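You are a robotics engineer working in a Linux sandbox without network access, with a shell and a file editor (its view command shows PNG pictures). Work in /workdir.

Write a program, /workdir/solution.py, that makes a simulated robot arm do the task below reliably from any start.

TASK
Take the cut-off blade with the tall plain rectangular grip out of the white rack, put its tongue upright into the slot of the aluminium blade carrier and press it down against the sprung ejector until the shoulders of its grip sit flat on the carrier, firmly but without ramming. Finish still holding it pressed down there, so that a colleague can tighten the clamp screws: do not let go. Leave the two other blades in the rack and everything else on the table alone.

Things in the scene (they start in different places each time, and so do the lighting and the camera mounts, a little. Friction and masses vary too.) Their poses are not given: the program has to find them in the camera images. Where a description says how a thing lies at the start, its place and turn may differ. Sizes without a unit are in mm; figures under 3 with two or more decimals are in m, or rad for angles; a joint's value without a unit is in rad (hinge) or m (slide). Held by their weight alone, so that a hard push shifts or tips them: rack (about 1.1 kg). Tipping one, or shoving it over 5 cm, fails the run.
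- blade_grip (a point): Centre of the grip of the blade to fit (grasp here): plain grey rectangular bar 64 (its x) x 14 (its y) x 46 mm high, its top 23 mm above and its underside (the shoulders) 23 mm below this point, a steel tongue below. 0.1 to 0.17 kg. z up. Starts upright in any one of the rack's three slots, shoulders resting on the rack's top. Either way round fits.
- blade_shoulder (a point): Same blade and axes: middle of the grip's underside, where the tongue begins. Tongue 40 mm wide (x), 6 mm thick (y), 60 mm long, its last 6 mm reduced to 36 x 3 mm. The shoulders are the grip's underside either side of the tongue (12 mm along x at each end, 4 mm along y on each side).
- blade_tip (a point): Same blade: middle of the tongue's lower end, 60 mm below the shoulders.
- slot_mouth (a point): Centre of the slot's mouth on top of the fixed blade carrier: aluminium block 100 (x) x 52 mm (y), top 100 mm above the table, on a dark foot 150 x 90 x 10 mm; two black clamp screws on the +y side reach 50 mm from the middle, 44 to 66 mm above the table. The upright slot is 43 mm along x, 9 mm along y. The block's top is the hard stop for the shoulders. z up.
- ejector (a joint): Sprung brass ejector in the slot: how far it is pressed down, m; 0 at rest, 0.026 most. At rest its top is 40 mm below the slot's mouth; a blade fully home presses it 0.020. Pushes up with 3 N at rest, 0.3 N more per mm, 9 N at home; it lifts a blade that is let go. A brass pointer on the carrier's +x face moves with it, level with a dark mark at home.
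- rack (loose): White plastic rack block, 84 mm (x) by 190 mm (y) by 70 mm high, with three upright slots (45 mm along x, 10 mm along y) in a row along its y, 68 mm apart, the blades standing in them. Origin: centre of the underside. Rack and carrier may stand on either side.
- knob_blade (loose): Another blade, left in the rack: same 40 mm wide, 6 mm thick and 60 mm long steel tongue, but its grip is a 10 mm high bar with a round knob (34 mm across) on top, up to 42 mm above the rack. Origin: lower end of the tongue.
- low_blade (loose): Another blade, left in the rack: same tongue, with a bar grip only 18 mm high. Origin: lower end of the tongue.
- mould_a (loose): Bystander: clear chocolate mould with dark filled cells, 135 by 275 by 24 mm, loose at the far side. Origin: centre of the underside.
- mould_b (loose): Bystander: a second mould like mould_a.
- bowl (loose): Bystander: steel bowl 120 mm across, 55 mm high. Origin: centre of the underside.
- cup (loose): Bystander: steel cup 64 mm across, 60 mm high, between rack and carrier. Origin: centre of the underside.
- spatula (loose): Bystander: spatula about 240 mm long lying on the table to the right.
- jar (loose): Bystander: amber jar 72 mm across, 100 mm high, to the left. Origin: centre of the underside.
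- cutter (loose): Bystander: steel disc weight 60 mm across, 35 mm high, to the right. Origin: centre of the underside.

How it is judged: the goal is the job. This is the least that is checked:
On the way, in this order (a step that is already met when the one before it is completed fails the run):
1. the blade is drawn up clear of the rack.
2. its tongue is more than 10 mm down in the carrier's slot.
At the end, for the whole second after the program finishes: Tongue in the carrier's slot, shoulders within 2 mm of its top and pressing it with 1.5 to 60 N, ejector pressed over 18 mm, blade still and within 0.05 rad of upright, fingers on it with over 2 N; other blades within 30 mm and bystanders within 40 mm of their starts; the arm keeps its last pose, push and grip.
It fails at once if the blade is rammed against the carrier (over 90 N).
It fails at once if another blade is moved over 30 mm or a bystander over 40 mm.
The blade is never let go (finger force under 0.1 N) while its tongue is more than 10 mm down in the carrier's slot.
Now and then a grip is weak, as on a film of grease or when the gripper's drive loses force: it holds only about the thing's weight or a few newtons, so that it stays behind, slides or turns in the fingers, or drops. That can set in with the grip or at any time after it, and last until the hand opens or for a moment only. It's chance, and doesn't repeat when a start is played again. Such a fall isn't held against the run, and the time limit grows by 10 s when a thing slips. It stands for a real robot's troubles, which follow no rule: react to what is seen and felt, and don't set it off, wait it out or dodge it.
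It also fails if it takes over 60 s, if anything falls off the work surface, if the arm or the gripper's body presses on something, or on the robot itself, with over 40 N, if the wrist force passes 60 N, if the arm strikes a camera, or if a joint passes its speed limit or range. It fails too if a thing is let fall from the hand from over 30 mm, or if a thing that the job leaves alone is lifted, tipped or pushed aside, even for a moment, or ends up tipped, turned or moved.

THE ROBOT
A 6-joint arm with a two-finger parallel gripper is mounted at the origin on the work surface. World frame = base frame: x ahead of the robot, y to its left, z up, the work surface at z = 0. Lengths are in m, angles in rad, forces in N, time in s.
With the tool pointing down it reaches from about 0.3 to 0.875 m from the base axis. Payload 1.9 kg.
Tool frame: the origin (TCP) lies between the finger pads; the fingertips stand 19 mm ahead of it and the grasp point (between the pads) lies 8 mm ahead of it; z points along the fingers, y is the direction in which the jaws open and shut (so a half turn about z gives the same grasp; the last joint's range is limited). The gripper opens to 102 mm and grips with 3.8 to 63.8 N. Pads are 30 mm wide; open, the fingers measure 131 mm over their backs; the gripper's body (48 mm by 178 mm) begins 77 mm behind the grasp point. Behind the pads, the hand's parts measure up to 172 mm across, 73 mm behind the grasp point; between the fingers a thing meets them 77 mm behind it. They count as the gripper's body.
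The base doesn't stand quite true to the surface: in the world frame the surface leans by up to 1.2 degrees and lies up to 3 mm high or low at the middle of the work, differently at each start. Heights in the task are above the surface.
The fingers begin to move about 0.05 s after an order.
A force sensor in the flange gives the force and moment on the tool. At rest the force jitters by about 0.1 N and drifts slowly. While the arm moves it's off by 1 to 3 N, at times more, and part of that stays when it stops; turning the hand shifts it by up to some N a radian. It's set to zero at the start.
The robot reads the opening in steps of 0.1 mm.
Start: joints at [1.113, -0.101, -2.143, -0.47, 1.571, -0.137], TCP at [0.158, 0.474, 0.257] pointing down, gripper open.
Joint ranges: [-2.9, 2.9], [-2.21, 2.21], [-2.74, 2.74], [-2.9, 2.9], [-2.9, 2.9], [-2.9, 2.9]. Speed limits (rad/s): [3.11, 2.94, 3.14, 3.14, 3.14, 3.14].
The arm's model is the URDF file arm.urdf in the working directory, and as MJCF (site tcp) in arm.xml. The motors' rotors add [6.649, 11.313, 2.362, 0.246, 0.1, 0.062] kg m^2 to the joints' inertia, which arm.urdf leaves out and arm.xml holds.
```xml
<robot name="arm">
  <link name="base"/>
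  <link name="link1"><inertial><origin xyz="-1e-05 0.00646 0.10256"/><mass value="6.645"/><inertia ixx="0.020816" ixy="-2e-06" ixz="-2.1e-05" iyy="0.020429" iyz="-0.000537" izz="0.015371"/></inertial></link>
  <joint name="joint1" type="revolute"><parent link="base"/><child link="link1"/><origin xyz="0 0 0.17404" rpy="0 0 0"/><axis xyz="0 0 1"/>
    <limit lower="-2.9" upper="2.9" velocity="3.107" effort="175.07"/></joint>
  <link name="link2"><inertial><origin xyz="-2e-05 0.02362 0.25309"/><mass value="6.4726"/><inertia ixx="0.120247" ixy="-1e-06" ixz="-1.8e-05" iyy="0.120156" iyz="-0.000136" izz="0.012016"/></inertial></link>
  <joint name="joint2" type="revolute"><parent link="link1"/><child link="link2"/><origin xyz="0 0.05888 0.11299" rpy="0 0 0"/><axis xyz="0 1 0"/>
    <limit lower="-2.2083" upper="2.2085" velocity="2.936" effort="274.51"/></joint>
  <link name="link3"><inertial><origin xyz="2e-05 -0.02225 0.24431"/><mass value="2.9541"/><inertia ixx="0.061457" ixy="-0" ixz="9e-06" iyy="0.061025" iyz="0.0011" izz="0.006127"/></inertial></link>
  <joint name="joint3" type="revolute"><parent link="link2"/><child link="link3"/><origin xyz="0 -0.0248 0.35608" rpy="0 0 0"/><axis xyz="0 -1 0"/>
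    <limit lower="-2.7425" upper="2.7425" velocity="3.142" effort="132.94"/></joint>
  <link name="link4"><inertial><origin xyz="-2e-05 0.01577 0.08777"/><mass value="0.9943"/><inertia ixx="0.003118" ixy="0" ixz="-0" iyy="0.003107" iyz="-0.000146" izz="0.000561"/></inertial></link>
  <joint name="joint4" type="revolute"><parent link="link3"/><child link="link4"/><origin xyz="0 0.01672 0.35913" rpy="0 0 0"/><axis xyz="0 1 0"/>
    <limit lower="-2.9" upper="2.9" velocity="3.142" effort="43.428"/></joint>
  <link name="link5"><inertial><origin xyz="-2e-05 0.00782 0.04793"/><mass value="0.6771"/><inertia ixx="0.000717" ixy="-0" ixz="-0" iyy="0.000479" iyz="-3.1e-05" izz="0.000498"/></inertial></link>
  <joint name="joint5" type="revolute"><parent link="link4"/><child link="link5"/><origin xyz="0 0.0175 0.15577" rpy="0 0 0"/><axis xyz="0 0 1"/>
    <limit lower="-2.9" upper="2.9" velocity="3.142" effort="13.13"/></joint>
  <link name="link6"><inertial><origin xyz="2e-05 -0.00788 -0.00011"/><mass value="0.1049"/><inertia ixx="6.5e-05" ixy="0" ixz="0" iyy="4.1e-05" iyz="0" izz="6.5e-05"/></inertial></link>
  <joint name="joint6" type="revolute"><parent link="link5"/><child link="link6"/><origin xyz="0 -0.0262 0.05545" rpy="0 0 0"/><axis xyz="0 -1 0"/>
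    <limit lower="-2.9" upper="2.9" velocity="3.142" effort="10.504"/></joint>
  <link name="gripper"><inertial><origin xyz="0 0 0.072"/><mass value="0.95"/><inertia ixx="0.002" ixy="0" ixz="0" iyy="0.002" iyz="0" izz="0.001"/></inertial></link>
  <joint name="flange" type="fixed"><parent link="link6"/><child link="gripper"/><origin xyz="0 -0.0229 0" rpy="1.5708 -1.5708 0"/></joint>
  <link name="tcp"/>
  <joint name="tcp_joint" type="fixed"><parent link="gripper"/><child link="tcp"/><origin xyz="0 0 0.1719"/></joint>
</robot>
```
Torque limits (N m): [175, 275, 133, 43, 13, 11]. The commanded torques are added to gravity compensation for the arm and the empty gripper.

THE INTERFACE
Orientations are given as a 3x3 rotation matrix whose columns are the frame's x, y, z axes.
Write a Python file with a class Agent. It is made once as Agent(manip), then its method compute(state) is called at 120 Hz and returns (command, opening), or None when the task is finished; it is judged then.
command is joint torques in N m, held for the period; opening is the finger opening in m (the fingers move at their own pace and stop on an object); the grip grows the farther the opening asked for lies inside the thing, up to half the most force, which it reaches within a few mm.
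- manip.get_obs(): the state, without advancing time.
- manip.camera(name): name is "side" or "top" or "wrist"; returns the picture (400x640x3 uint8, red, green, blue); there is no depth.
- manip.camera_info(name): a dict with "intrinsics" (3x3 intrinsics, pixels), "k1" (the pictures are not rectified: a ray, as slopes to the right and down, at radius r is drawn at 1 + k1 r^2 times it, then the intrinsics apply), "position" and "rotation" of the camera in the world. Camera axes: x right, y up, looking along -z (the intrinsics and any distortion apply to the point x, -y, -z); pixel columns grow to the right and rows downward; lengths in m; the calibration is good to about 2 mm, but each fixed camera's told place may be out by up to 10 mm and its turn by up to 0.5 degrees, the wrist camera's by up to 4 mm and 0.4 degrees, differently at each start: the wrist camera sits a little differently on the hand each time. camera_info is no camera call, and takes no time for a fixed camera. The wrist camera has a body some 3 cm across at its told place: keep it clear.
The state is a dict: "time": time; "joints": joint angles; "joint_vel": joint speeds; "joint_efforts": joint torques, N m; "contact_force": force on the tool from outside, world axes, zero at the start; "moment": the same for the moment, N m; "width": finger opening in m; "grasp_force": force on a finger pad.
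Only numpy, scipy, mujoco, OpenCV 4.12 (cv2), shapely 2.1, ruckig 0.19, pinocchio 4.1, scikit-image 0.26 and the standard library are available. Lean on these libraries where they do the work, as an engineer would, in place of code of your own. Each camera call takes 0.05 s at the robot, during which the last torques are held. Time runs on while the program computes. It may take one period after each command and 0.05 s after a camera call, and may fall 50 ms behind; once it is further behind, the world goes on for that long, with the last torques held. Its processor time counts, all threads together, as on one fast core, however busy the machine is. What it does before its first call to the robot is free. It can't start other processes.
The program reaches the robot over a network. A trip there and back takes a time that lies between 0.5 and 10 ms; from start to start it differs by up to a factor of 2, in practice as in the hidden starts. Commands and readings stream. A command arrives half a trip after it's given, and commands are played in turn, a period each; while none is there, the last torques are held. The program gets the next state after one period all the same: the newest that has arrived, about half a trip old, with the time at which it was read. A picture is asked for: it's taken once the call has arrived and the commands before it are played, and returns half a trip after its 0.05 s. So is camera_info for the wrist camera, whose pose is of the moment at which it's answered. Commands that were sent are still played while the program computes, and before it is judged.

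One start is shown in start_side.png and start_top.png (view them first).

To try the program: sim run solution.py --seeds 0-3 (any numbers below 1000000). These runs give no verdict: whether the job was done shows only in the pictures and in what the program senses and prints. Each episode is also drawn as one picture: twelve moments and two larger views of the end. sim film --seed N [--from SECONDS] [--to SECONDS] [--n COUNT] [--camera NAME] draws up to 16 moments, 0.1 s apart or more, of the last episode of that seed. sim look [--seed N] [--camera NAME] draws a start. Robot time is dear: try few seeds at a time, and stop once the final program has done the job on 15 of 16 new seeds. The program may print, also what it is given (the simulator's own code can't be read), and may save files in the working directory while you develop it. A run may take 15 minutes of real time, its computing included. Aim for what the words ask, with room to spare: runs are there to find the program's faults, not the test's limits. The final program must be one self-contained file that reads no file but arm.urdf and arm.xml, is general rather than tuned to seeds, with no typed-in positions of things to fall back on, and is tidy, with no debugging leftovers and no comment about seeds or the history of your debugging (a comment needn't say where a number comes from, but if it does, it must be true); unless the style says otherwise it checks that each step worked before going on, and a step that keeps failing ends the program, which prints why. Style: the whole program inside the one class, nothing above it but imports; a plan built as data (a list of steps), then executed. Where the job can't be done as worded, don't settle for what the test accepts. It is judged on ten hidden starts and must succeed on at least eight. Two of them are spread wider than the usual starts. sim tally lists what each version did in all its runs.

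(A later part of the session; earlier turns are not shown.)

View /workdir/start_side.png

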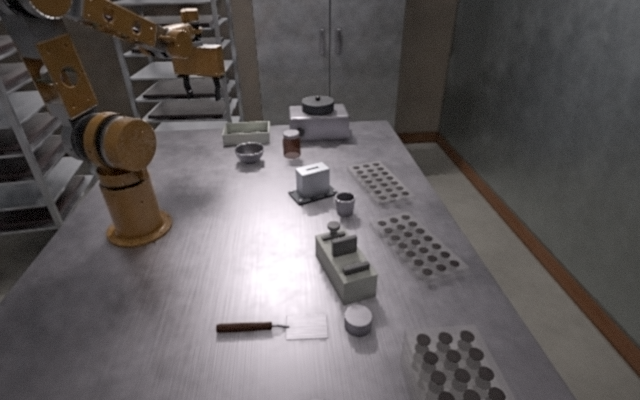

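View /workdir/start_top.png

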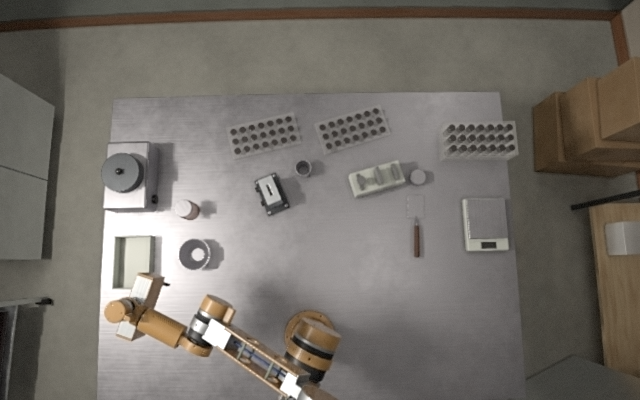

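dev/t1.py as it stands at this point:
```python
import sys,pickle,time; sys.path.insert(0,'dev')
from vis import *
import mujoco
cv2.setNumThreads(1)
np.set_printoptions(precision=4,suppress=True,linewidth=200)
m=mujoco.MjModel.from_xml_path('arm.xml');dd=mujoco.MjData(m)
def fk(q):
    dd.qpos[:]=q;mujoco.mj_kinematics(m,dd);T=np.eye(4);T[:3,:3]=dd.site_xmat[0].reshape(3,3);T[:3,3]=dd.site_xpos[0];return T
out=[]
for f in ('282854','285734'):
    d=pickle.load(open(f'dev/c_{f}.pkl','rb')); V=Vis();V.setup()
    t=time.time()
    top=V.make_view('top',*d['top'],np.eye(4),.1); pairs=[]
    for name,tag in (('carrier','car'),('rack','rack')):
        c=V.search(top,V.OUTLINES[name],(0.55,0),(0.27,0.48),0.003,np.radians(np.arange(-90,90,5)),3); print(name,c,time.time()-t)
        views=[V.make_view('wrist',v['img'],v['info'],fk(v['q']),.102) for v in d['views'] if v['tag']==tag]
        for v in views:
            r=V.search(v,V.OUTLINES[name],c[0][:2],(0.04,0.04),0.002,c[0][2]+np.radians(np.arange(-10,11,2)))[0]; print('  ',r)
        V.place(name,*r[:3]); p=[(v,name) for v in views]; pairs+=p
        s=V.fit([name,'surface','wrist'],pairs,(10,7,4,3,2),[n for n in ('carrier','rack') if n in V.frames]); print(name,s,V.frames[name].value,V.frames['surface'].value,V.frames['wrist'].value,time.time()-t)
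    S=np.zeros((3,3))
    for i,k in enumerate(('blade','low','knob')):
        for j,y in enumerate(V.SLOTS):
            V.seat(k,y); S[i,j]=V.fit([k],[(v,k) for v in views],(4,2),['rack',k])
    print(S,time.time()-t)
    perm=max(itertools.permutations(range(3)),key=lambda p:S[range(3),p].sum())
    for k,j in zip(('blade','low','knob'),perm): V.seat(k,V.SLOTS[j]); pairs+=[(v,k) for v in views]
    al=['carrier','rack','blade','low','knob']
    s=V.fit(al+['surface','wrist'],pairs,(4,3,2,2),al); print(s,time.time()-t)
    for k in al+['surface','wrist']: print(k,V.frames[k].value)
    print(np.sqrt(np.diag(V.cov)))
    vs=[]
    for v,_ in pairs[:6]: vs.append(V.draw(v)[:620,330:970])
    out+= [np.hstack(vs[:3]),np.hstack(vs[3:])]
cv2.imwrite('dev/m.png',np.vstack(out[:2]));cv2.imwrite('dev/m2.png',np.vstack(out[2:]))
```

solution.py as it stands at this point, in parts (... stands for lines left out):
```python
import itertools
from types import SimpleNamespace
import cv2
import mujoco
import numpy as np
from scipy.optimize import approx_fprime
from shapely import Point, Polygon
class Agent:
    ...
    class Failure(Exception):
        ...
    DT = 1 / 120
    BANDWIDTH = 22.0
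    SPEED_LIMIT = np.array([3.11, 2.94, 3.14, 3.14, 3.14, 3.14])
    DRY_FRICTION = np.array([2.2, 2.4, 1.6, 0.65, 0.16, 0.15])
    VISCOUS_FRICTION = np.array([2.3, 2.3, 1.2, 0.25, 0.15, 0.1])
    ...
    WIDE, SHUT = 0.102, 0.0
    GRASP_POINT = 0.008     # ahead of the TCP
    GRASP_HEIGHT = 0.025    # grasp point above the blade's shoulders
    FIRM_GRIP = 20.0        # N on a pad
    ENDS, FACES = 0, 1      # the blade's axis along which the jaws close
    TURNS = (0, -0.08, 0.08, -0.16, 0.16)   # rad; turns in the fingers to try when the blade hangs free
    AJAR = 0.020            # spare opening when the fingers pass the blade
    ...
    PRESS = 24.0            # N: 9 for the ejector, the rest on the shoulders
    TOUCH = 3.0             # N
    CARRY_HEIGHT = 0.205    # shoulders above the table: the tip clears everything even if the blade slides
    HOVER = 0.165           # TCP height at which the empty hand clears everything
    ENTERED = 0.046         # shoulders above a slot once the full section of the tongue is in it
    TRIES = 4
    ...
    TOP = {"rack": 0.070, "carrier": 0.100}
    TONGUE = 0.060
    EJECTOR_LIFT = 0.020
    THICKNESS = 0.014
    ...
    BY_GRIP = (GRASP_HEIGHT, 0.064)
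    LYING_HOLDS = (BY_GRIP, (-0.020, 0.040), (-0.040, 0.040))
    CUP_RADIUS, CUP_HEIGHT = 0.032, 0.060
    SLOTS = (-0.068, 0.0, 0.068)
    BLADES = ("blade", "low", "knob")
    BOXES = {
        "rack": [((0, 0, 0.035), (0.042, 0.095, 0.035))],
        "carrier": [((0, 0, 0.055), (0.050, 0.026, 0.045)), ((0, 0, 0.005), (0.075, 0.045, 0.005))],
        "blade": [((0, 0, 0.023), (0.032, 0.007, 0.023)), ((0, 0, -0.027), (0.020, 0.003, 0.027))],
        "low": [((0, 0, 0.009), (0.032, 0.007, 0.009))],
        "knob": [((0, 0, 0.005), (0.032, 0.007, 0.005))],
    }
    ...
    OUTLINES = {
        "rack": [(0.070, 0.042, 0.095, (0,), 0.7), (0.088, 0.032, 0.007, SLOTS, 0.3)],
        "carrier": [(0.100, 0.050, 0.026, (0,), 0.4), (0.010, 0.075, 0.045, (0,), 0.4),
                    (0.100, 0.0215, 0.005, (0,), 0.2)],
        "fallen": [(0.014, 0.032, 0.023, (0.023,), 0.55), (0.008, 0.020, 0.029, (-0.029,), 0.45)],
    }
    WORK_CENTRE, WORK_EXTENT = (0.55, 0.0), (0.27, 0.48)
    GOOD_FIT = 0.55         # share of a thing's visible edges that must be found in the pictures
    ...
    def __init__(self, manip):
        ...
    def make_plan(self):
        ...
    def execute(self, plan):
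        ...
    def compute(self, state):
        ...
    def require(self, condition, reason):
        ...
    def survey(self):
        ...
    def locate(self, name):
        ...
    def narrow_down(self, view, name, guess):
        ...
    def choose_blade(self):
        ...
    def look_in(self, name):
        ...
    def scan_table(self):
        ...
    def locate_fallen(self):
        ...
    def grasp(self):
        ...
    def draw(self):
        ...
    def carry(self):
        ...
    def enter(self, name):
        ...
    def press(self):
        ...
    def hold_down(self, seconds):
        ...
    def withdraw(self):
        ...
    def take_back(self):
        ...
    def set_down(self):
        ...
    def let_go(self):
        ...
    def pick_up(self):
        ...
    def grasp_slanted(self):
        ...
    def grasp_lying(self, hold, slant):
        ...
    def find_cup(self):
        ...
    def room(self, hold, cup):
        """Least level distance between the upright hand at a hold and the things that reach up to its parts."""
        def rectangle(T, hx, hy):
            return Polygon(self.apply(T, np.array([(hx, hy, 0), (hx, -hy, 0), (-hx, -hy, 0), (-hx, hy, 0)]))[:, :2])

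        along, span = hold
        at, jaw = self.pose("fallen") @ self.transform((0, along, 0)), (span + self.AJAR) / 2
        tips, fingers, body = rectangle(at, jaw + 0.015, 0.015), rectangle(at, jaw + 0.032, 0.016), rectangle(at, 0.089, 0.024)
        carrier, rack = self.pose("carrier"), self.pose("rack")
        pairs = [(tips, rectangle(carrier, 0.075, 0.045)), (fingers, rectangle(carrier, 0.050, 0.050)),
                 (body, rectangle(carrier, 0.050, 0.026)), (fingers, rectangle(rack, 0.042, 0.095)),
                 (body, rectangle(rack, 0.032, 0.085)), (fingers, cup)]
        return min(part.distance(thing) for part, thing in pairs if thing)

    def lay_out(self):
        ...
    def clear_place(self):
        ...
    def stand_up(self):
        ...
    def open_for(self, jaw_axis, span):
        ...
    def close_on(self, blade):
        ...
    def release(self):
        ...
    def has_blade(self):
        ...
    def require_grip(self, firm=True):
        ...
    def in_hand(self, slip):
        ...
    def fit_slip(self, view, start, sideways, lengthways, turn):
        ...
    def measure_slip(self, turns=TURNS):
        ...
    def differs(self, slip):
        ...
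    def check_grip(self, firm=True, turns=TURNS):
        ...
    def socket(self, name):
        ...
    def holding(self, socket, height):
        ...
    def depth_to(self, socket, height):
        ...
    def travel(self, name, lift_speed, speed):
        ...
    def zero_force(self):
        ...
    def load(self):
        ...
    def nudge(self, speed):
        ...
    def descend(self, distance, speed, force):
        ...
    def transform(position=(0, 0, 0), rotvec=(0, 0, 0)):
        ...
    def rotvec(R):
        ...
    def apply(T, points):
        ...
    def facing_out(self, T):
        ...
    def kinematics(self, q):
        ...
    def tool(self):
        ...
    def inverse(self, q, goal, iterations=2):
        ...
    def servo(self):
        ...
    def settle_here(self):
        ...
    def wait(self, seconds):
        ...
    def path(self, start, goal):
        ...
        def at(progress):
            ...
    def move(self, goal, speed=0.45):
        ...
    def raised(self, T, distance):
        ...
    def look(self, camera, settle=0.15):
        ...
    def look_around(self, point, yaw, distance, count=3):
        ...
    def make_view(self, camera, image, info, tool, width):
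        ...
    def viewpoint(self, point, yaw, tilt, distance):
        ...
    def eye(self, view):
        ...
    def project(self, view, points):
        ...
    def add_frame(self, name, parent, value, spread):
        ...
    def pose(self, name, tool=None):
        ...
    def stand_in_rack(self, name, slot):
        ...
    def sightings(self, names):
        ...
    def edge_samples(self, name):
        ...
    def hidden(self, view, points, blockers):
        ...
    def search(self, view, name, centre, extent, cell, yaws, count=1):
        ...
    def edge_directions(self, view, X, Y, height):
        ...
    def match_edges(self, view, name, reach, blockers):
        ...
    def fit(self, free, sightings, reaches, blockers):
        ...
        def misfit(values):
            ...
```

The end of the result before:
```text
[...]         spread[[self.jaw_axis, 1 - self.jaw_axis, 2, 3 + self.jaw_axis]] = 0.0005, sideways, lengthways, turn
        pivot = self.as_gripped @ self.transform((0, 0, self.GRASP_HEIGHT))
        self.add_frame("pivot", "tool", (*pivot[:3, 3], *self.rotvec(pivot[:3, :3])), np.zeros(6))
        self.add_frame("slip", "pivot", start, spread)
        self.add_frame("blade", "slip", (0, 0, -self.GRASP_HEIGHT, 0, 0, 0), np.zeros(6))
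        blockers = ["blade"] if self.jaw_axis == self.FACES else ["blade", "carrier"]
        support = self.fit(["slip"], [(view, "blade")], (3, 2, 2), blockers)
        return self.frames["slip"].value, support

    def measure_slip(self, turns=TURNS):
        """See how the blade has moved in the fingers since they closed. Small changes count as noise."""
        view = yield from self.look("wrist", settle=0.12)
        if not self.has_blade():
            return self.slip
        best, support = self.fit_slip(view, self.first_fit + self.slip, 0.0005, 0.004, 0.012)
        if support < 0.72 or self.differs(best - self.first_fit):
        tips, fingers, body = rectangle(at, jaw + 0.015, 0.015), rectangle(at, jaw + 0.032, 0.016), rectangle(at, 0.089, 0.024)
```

```bash
cd /workdir; python - <<'E'
s=open('solution.py').read()
a='''        tips, fingers, body = rectangle(at, jaw + 0.015, 0.015), rectangle(at, jaw + 0.032, 0.016), rectangle(at, 0.089, 0.024)
'''
assert a in s
s=s.replace(a,'''        tips, fingers = rectangle(at, jaw + 0.015, 0.015), rectangle(at, jaw + 0.032, 0.016)
        body = rectangle(at, 0.089, 0.024)
''')
open('solution.py','w').write(s)
E
sim run solution.py --seeds 1000-1007
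```

```text
seed 1000: ran (18.7 s, 0.81 s of it while the program computed)
  peaks (forces smoothed over 0.04 s; joint_speed as a share of its limit): {'wrist_N': 20.67, 'joint_speed': 0.68}
  printed:
    17.4 s: blade home, held down with 21 N, -0.5 mm from the height foreseen.
seed 1001: ran (25.37 s, 0.79 s of it while the program computed)
  peaks (forces smoothed over 0.04 s; joint_speed as a share of its limit): {'wrist_N': 20.02, 'joint_speed': 0.7}
  printed:
    10.8 s, 'draw' failed: the grip is weak
    24.1 s: blade home, held down with 21 N, -0.9 mm from the height foreseen.
seed 1002: ran (19.89 s, 0.77 s of it while the program computed)
  peaks (forces smoothed over 0.04 s; joint_speed as a share of its limit): {'wrist_N': 32.81, 'joint_speed': 0.69}
  printed:
    18.6 s: blade home, held down with 23 N, +1.8 mm from the height foreseen.
seed 1003: ran (18.94 s, 0.69 s of it while the program computed)
  peaks (forces smoothed over 0.04 s; joint_speed as a share of its limit): {'wrist_N': 19.65, 'joint_speed': 0.69}
  printed:
    17.6 s: blade home, held down with 22 N, -0.8 mm from the height foreseen.
seed 1004: ran (20.07 s, 0.59 s of it while the program computed)
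  peaks (forces smoothed over 0.04 s; joint_speed as a share of its limit): {'wrist_N': 24.63, 'joint_speed': 0.67}
  printed:
    18.8 s: blade home, held down with 23 N, +1.0 mm from the height foreseen.
seed 1005: ran (18.42 s, 0.65 s of it while the program computed)
  peaks (forces smoothed over 0.04 s; joint_speed as a share of its limit): {'wrist_N': 24.23, 'joint_speed': 0.67}
  printed:
    17.1 s: blade home, held down with 21 N, +1.6 mm from the height foreseen.
seed 1006: ran (20.53 s, 0.71 s of it while the program computed)
  peaks (forces smoothed over 0.04 s; joint_speed as a share of its limit): {'wrist_N': 20.02, 'joint_speed': 0.68}
  printed:
    19.2 s: blade home, held down with 22 N, -0.5 mm from the height foreseen.
seed 1007: ran (20.27 s, 0.59 s of it while the program computed)
  peaks (forces smoothed over 0.04 s; joint_speed as a share of its limit): {'wrist_N': 20.32, 'joint_speed': 0.68}
  printed:
    19.0 s: blade home, held down with 22 N, -0.1 mm from the height foreseen.
seed 1000 drawn, picture: /workdir/pics/film_33_1000.png
seed 1001 drawn, picture: /workdir/pics/film_33_1001.png
seed 1002 drawn, picture: /workdir/pics/film_33_1002.png
seed 1003 drawn, picture: /workdir/pics/film_33_1003.png
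seed 1004 drawn, picture: /workdir/pics/film_33_1004.png
seed 1005 drawn, picture: /workdir/pics/film_33_1005.png
seed 1006 drawn, picture: /workdir/pics/film_33_1006.png
seed 1007 drawn, picture: /workdir/pics/film_33_1007.png
8 run
```

```bash
cd /workdir; sim run solution.py --seeds 1008-1015 | grep -v drawn; python - <<'E'
import cv2,glob,numpy as np
w,t=[],[]
for s in range(1000,1016):
    im=cv2.imread(glob.glob(f'pics/film_*_{s}.png')[0]); a=cv2.resize(im[780:1030,215:415],(240,300),interpolation=cv2.INTER_CUBIC).astype(float)
    a=(a/np.percentile(a,98)*235).clip(0,255).astype(np.uint8); cv2.putText(a,str(s),(5,25),0,.8,(0,255,255),2); w.append(a)
    b=cv2.resize(im[780:1030,700:1100],(480,300)); cv2.putText(b,str(s),(5,25),0,.8,(0,255,255),2); t.append(b)
cv2.imwrite('dev/m.png',np.vstack([np.hstack(w[:8]),np.hstack(w[8:])]))
cv2.imwrite('dev/m2.png',np.vstack([np.hstack(t[i:i+4]) for i in range(0,16,4)]))
E
```

View /workdir/dev/m.png

View /workdir/dev/m2.png

```text
seed 1008: ran (19.32 s, 0.63 s of it while the program computed)
  peaks (forces smoothed over 0.04 s; joint_speed as a share of its limit): {'wrist_N': 25.11, 'joint_speed': 0.66}
  printed:
    18.0 s: blade home, held down with 23 N, +1.6 mm from the height foreseen.
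seed 1009: ran (18.67 s, 0.6 s of it while the program computed)
  peaks (forces smoothed over 0.04 s; joint_speed as a share of its limit): {'wrist_N': 19.86, 'joint_speed': 0.67}
  printed:
    17.4 s: blade home, held down with 21 N, +0.7 mm from the height foreseen.
seed 1010: ran (19.16 s, 0.61 s of it while the program computed)
  peaks (forces smoothed over 0.04 s; joint_speed as a share of its limit): {'wrist_N': 20.43, 'joint_speed': 0.66}
  printed:
    17.9 s: blade home, held down with 22 N, -0.6 mm from the height foreseen.
seed 1011: ran (20.22 s, 0.67 s of it while the program computed)
  peaks (forces smoothed over 0.04 s; joint_speed as a share of its limit): {'wrist_N': 23.2, 'joint_speed': 0.68}
  printed:
    18.9 s: blade home, held down with 22 N, -0.8 mm from the height foreseen.
seed 1012: ran (18.97 s, 0.56 s of it while the program computed)
  peaks (forces smoothed over 0.04 s; joint_speed as a share of its limit): {'wrist_N': 22.84, 'joint_speed': 0.69}
  printed:
    17.7 s: blade home, held down with 22 N, +1.0 mm from the height foreseen.
seed 1013: ran (19.12 s, 0.54 s of it while the program computed)
  peaks (forces smoothed over 0.04 s; joint_speed as a share of its limit): {'wrist_N': 24.71, 'joint_speed': 0.67}
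  printed:
    17.8 s: blade home, held down with 22 N, -0.6 mm from the height foreseen.
seed 1014: ran (20.27 s, 0.59 s of it while the program computed)
  peaks (forces smoothed over 0.04 s; joint_speed as a share of its limit): {'wrist_N': 20.1, 'joint_speed': 0.69}
  printed:
    19.0 s: blade home, held down with 21 N, -0.5 mm from the height foreseen.
seed 1015: ran (19.18 s, 0.73 s of it while the program computed)
  peaks (forces smoothed over 0.04 s; joint_speed as a share of its limit): {'wrist_N': 21.84, 'joint_speed': 0.68}
  printed:
    17.9 s: blade home, held down with 22 N, -0.5 mm from the height foreseen.
8 run
```

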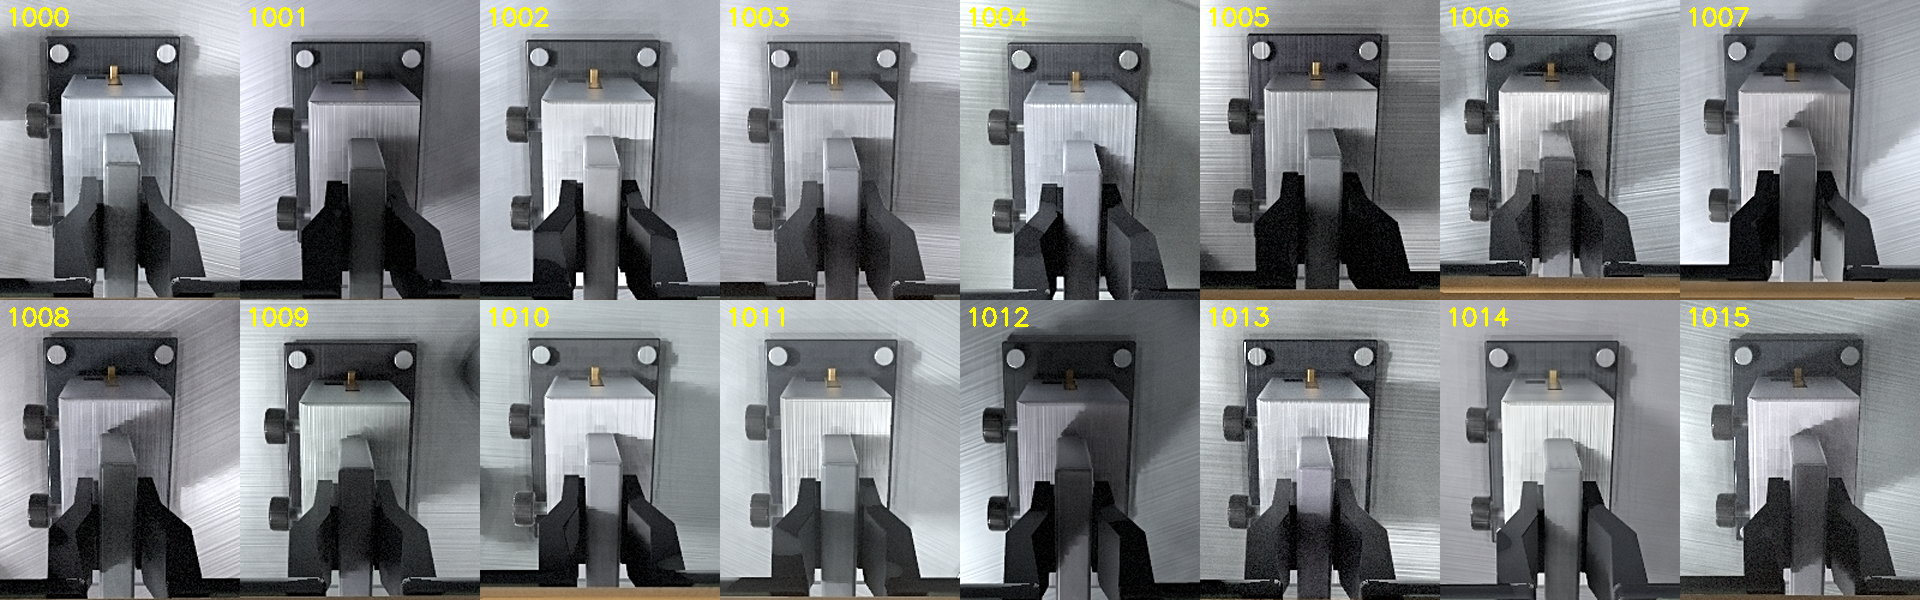

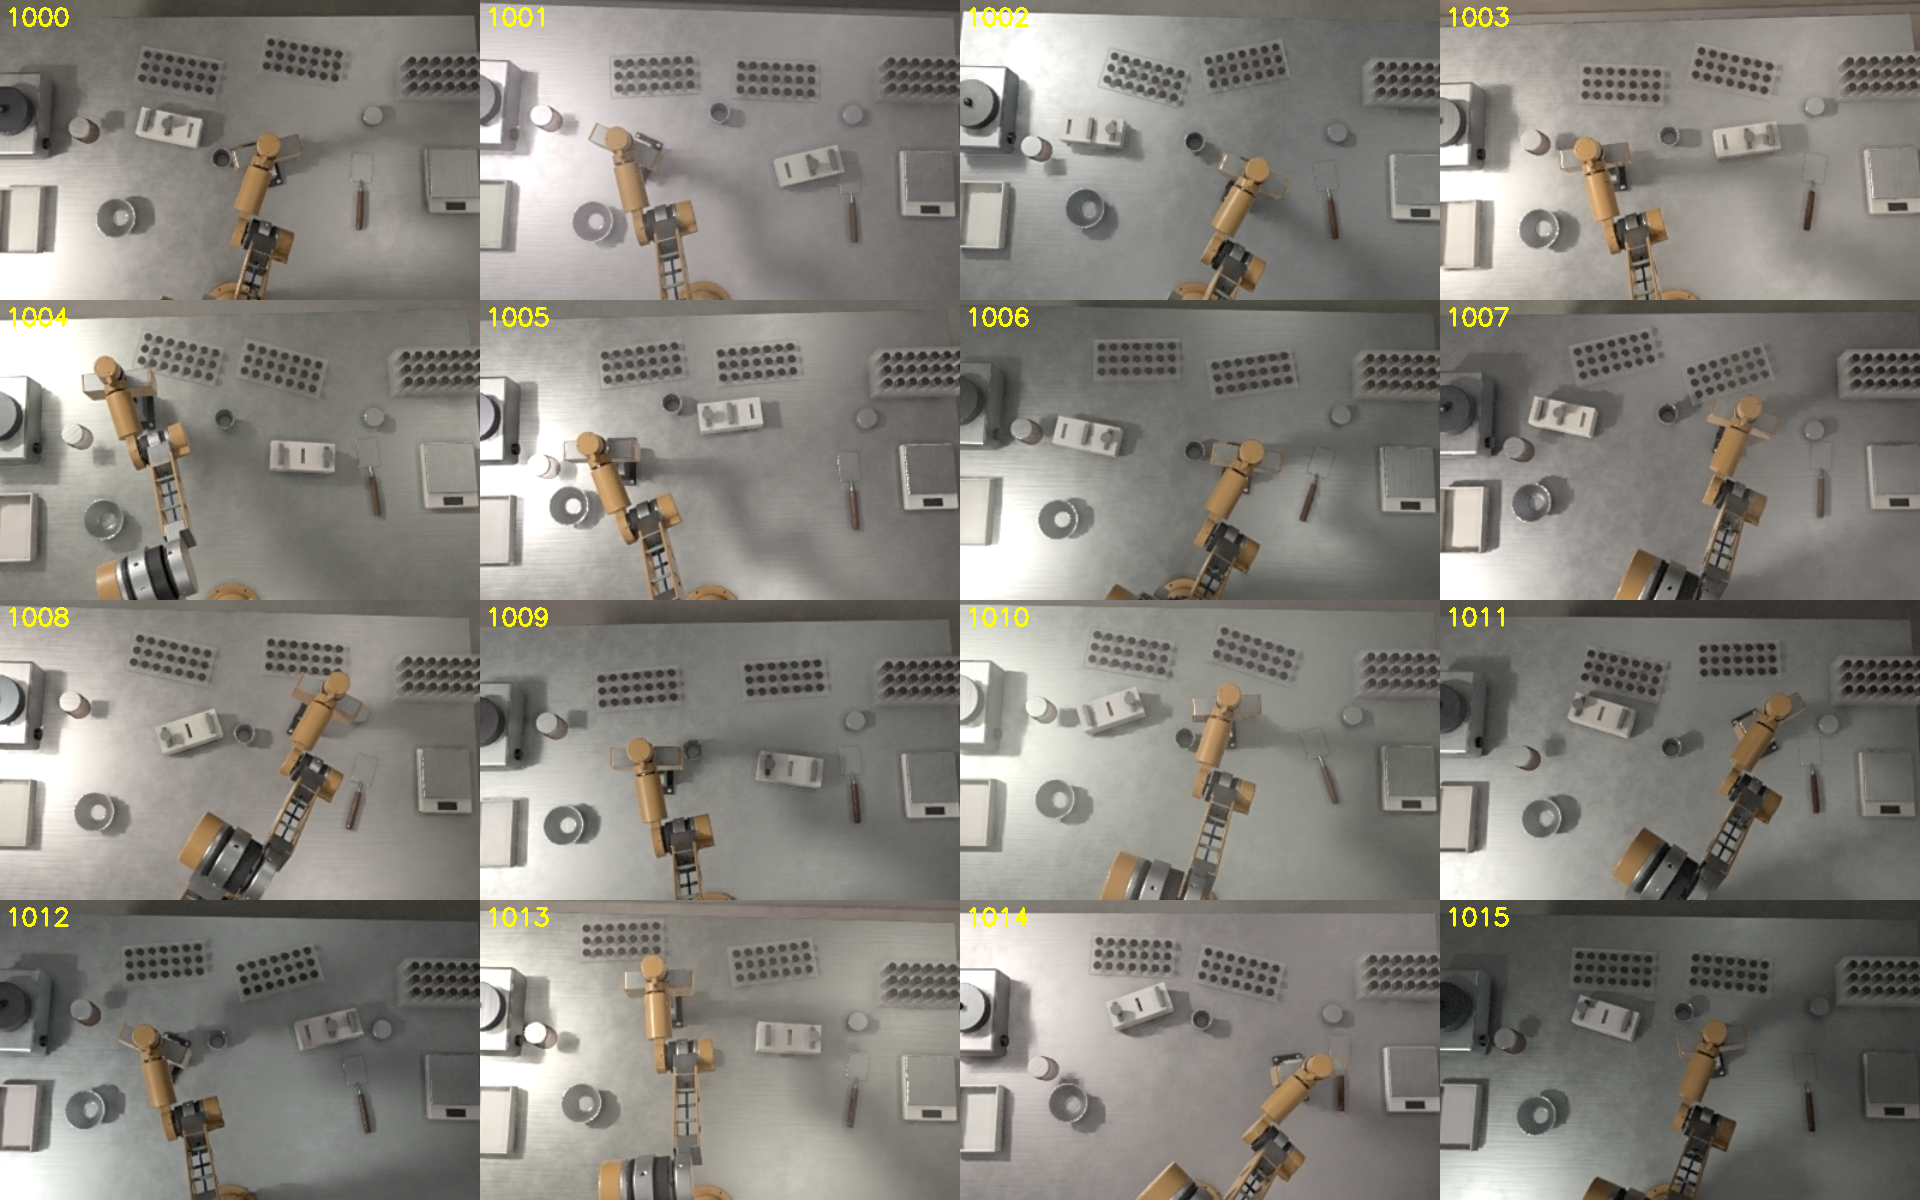

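```bash
cd /workdir; grep -n -i -E "DBG|seed|pickle|open\(" solution.py; wc -l solution.py; sim tally | tail -8
```

```text
896 solution.py
version 11, dev/v_13.py: 1 runs, on seeds 13; peak wrist force 8 N, highest fall 116 mm, largest shift of a thing to be left alone 50 mm
version 12, dev/v_13.py: 1 runs, on seeds 13; peak wrist force 44 N, highest fall 104 mm, largest shift of a thing to be left alone 0 mm
version 13, dev/v_14.py: 1 runs, on seeds 14; peak wrist force 34 N, highest fall 0 mm, largest shift of a thing to be left alone 0 mm
version 14, dev/v_15.py: 1 runs, on seeds 15; peak wrist force 22 N, highest fall 0 mm, largest shift of a thing to be left alone 0 mm
version 15, dev/v_16.py: 1 runs, on seeds 16; peak wrist force 26 N, highest fall 99 mm, largest shift of a thing to be left alone 1 mm
version 16, dev/v_17.py: 1 runs, on seeds 17; peak wrist force 25 N, highest fall 18 mm, largest shift of a thing to be left alone 0 mm
version 17, dev/v_lean.py: 1 runs, on seeds 19; peak wrist force 20 N, highest fall 0 mm, largest shift of a thing to be left alone 0 mm
version 18, solution.py as it stands: 16 runs, on seeds 1000-1015; peak wrist force 33 N, highest fall 0 mm, largest shift of a thing to be left alone 0 mm
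```

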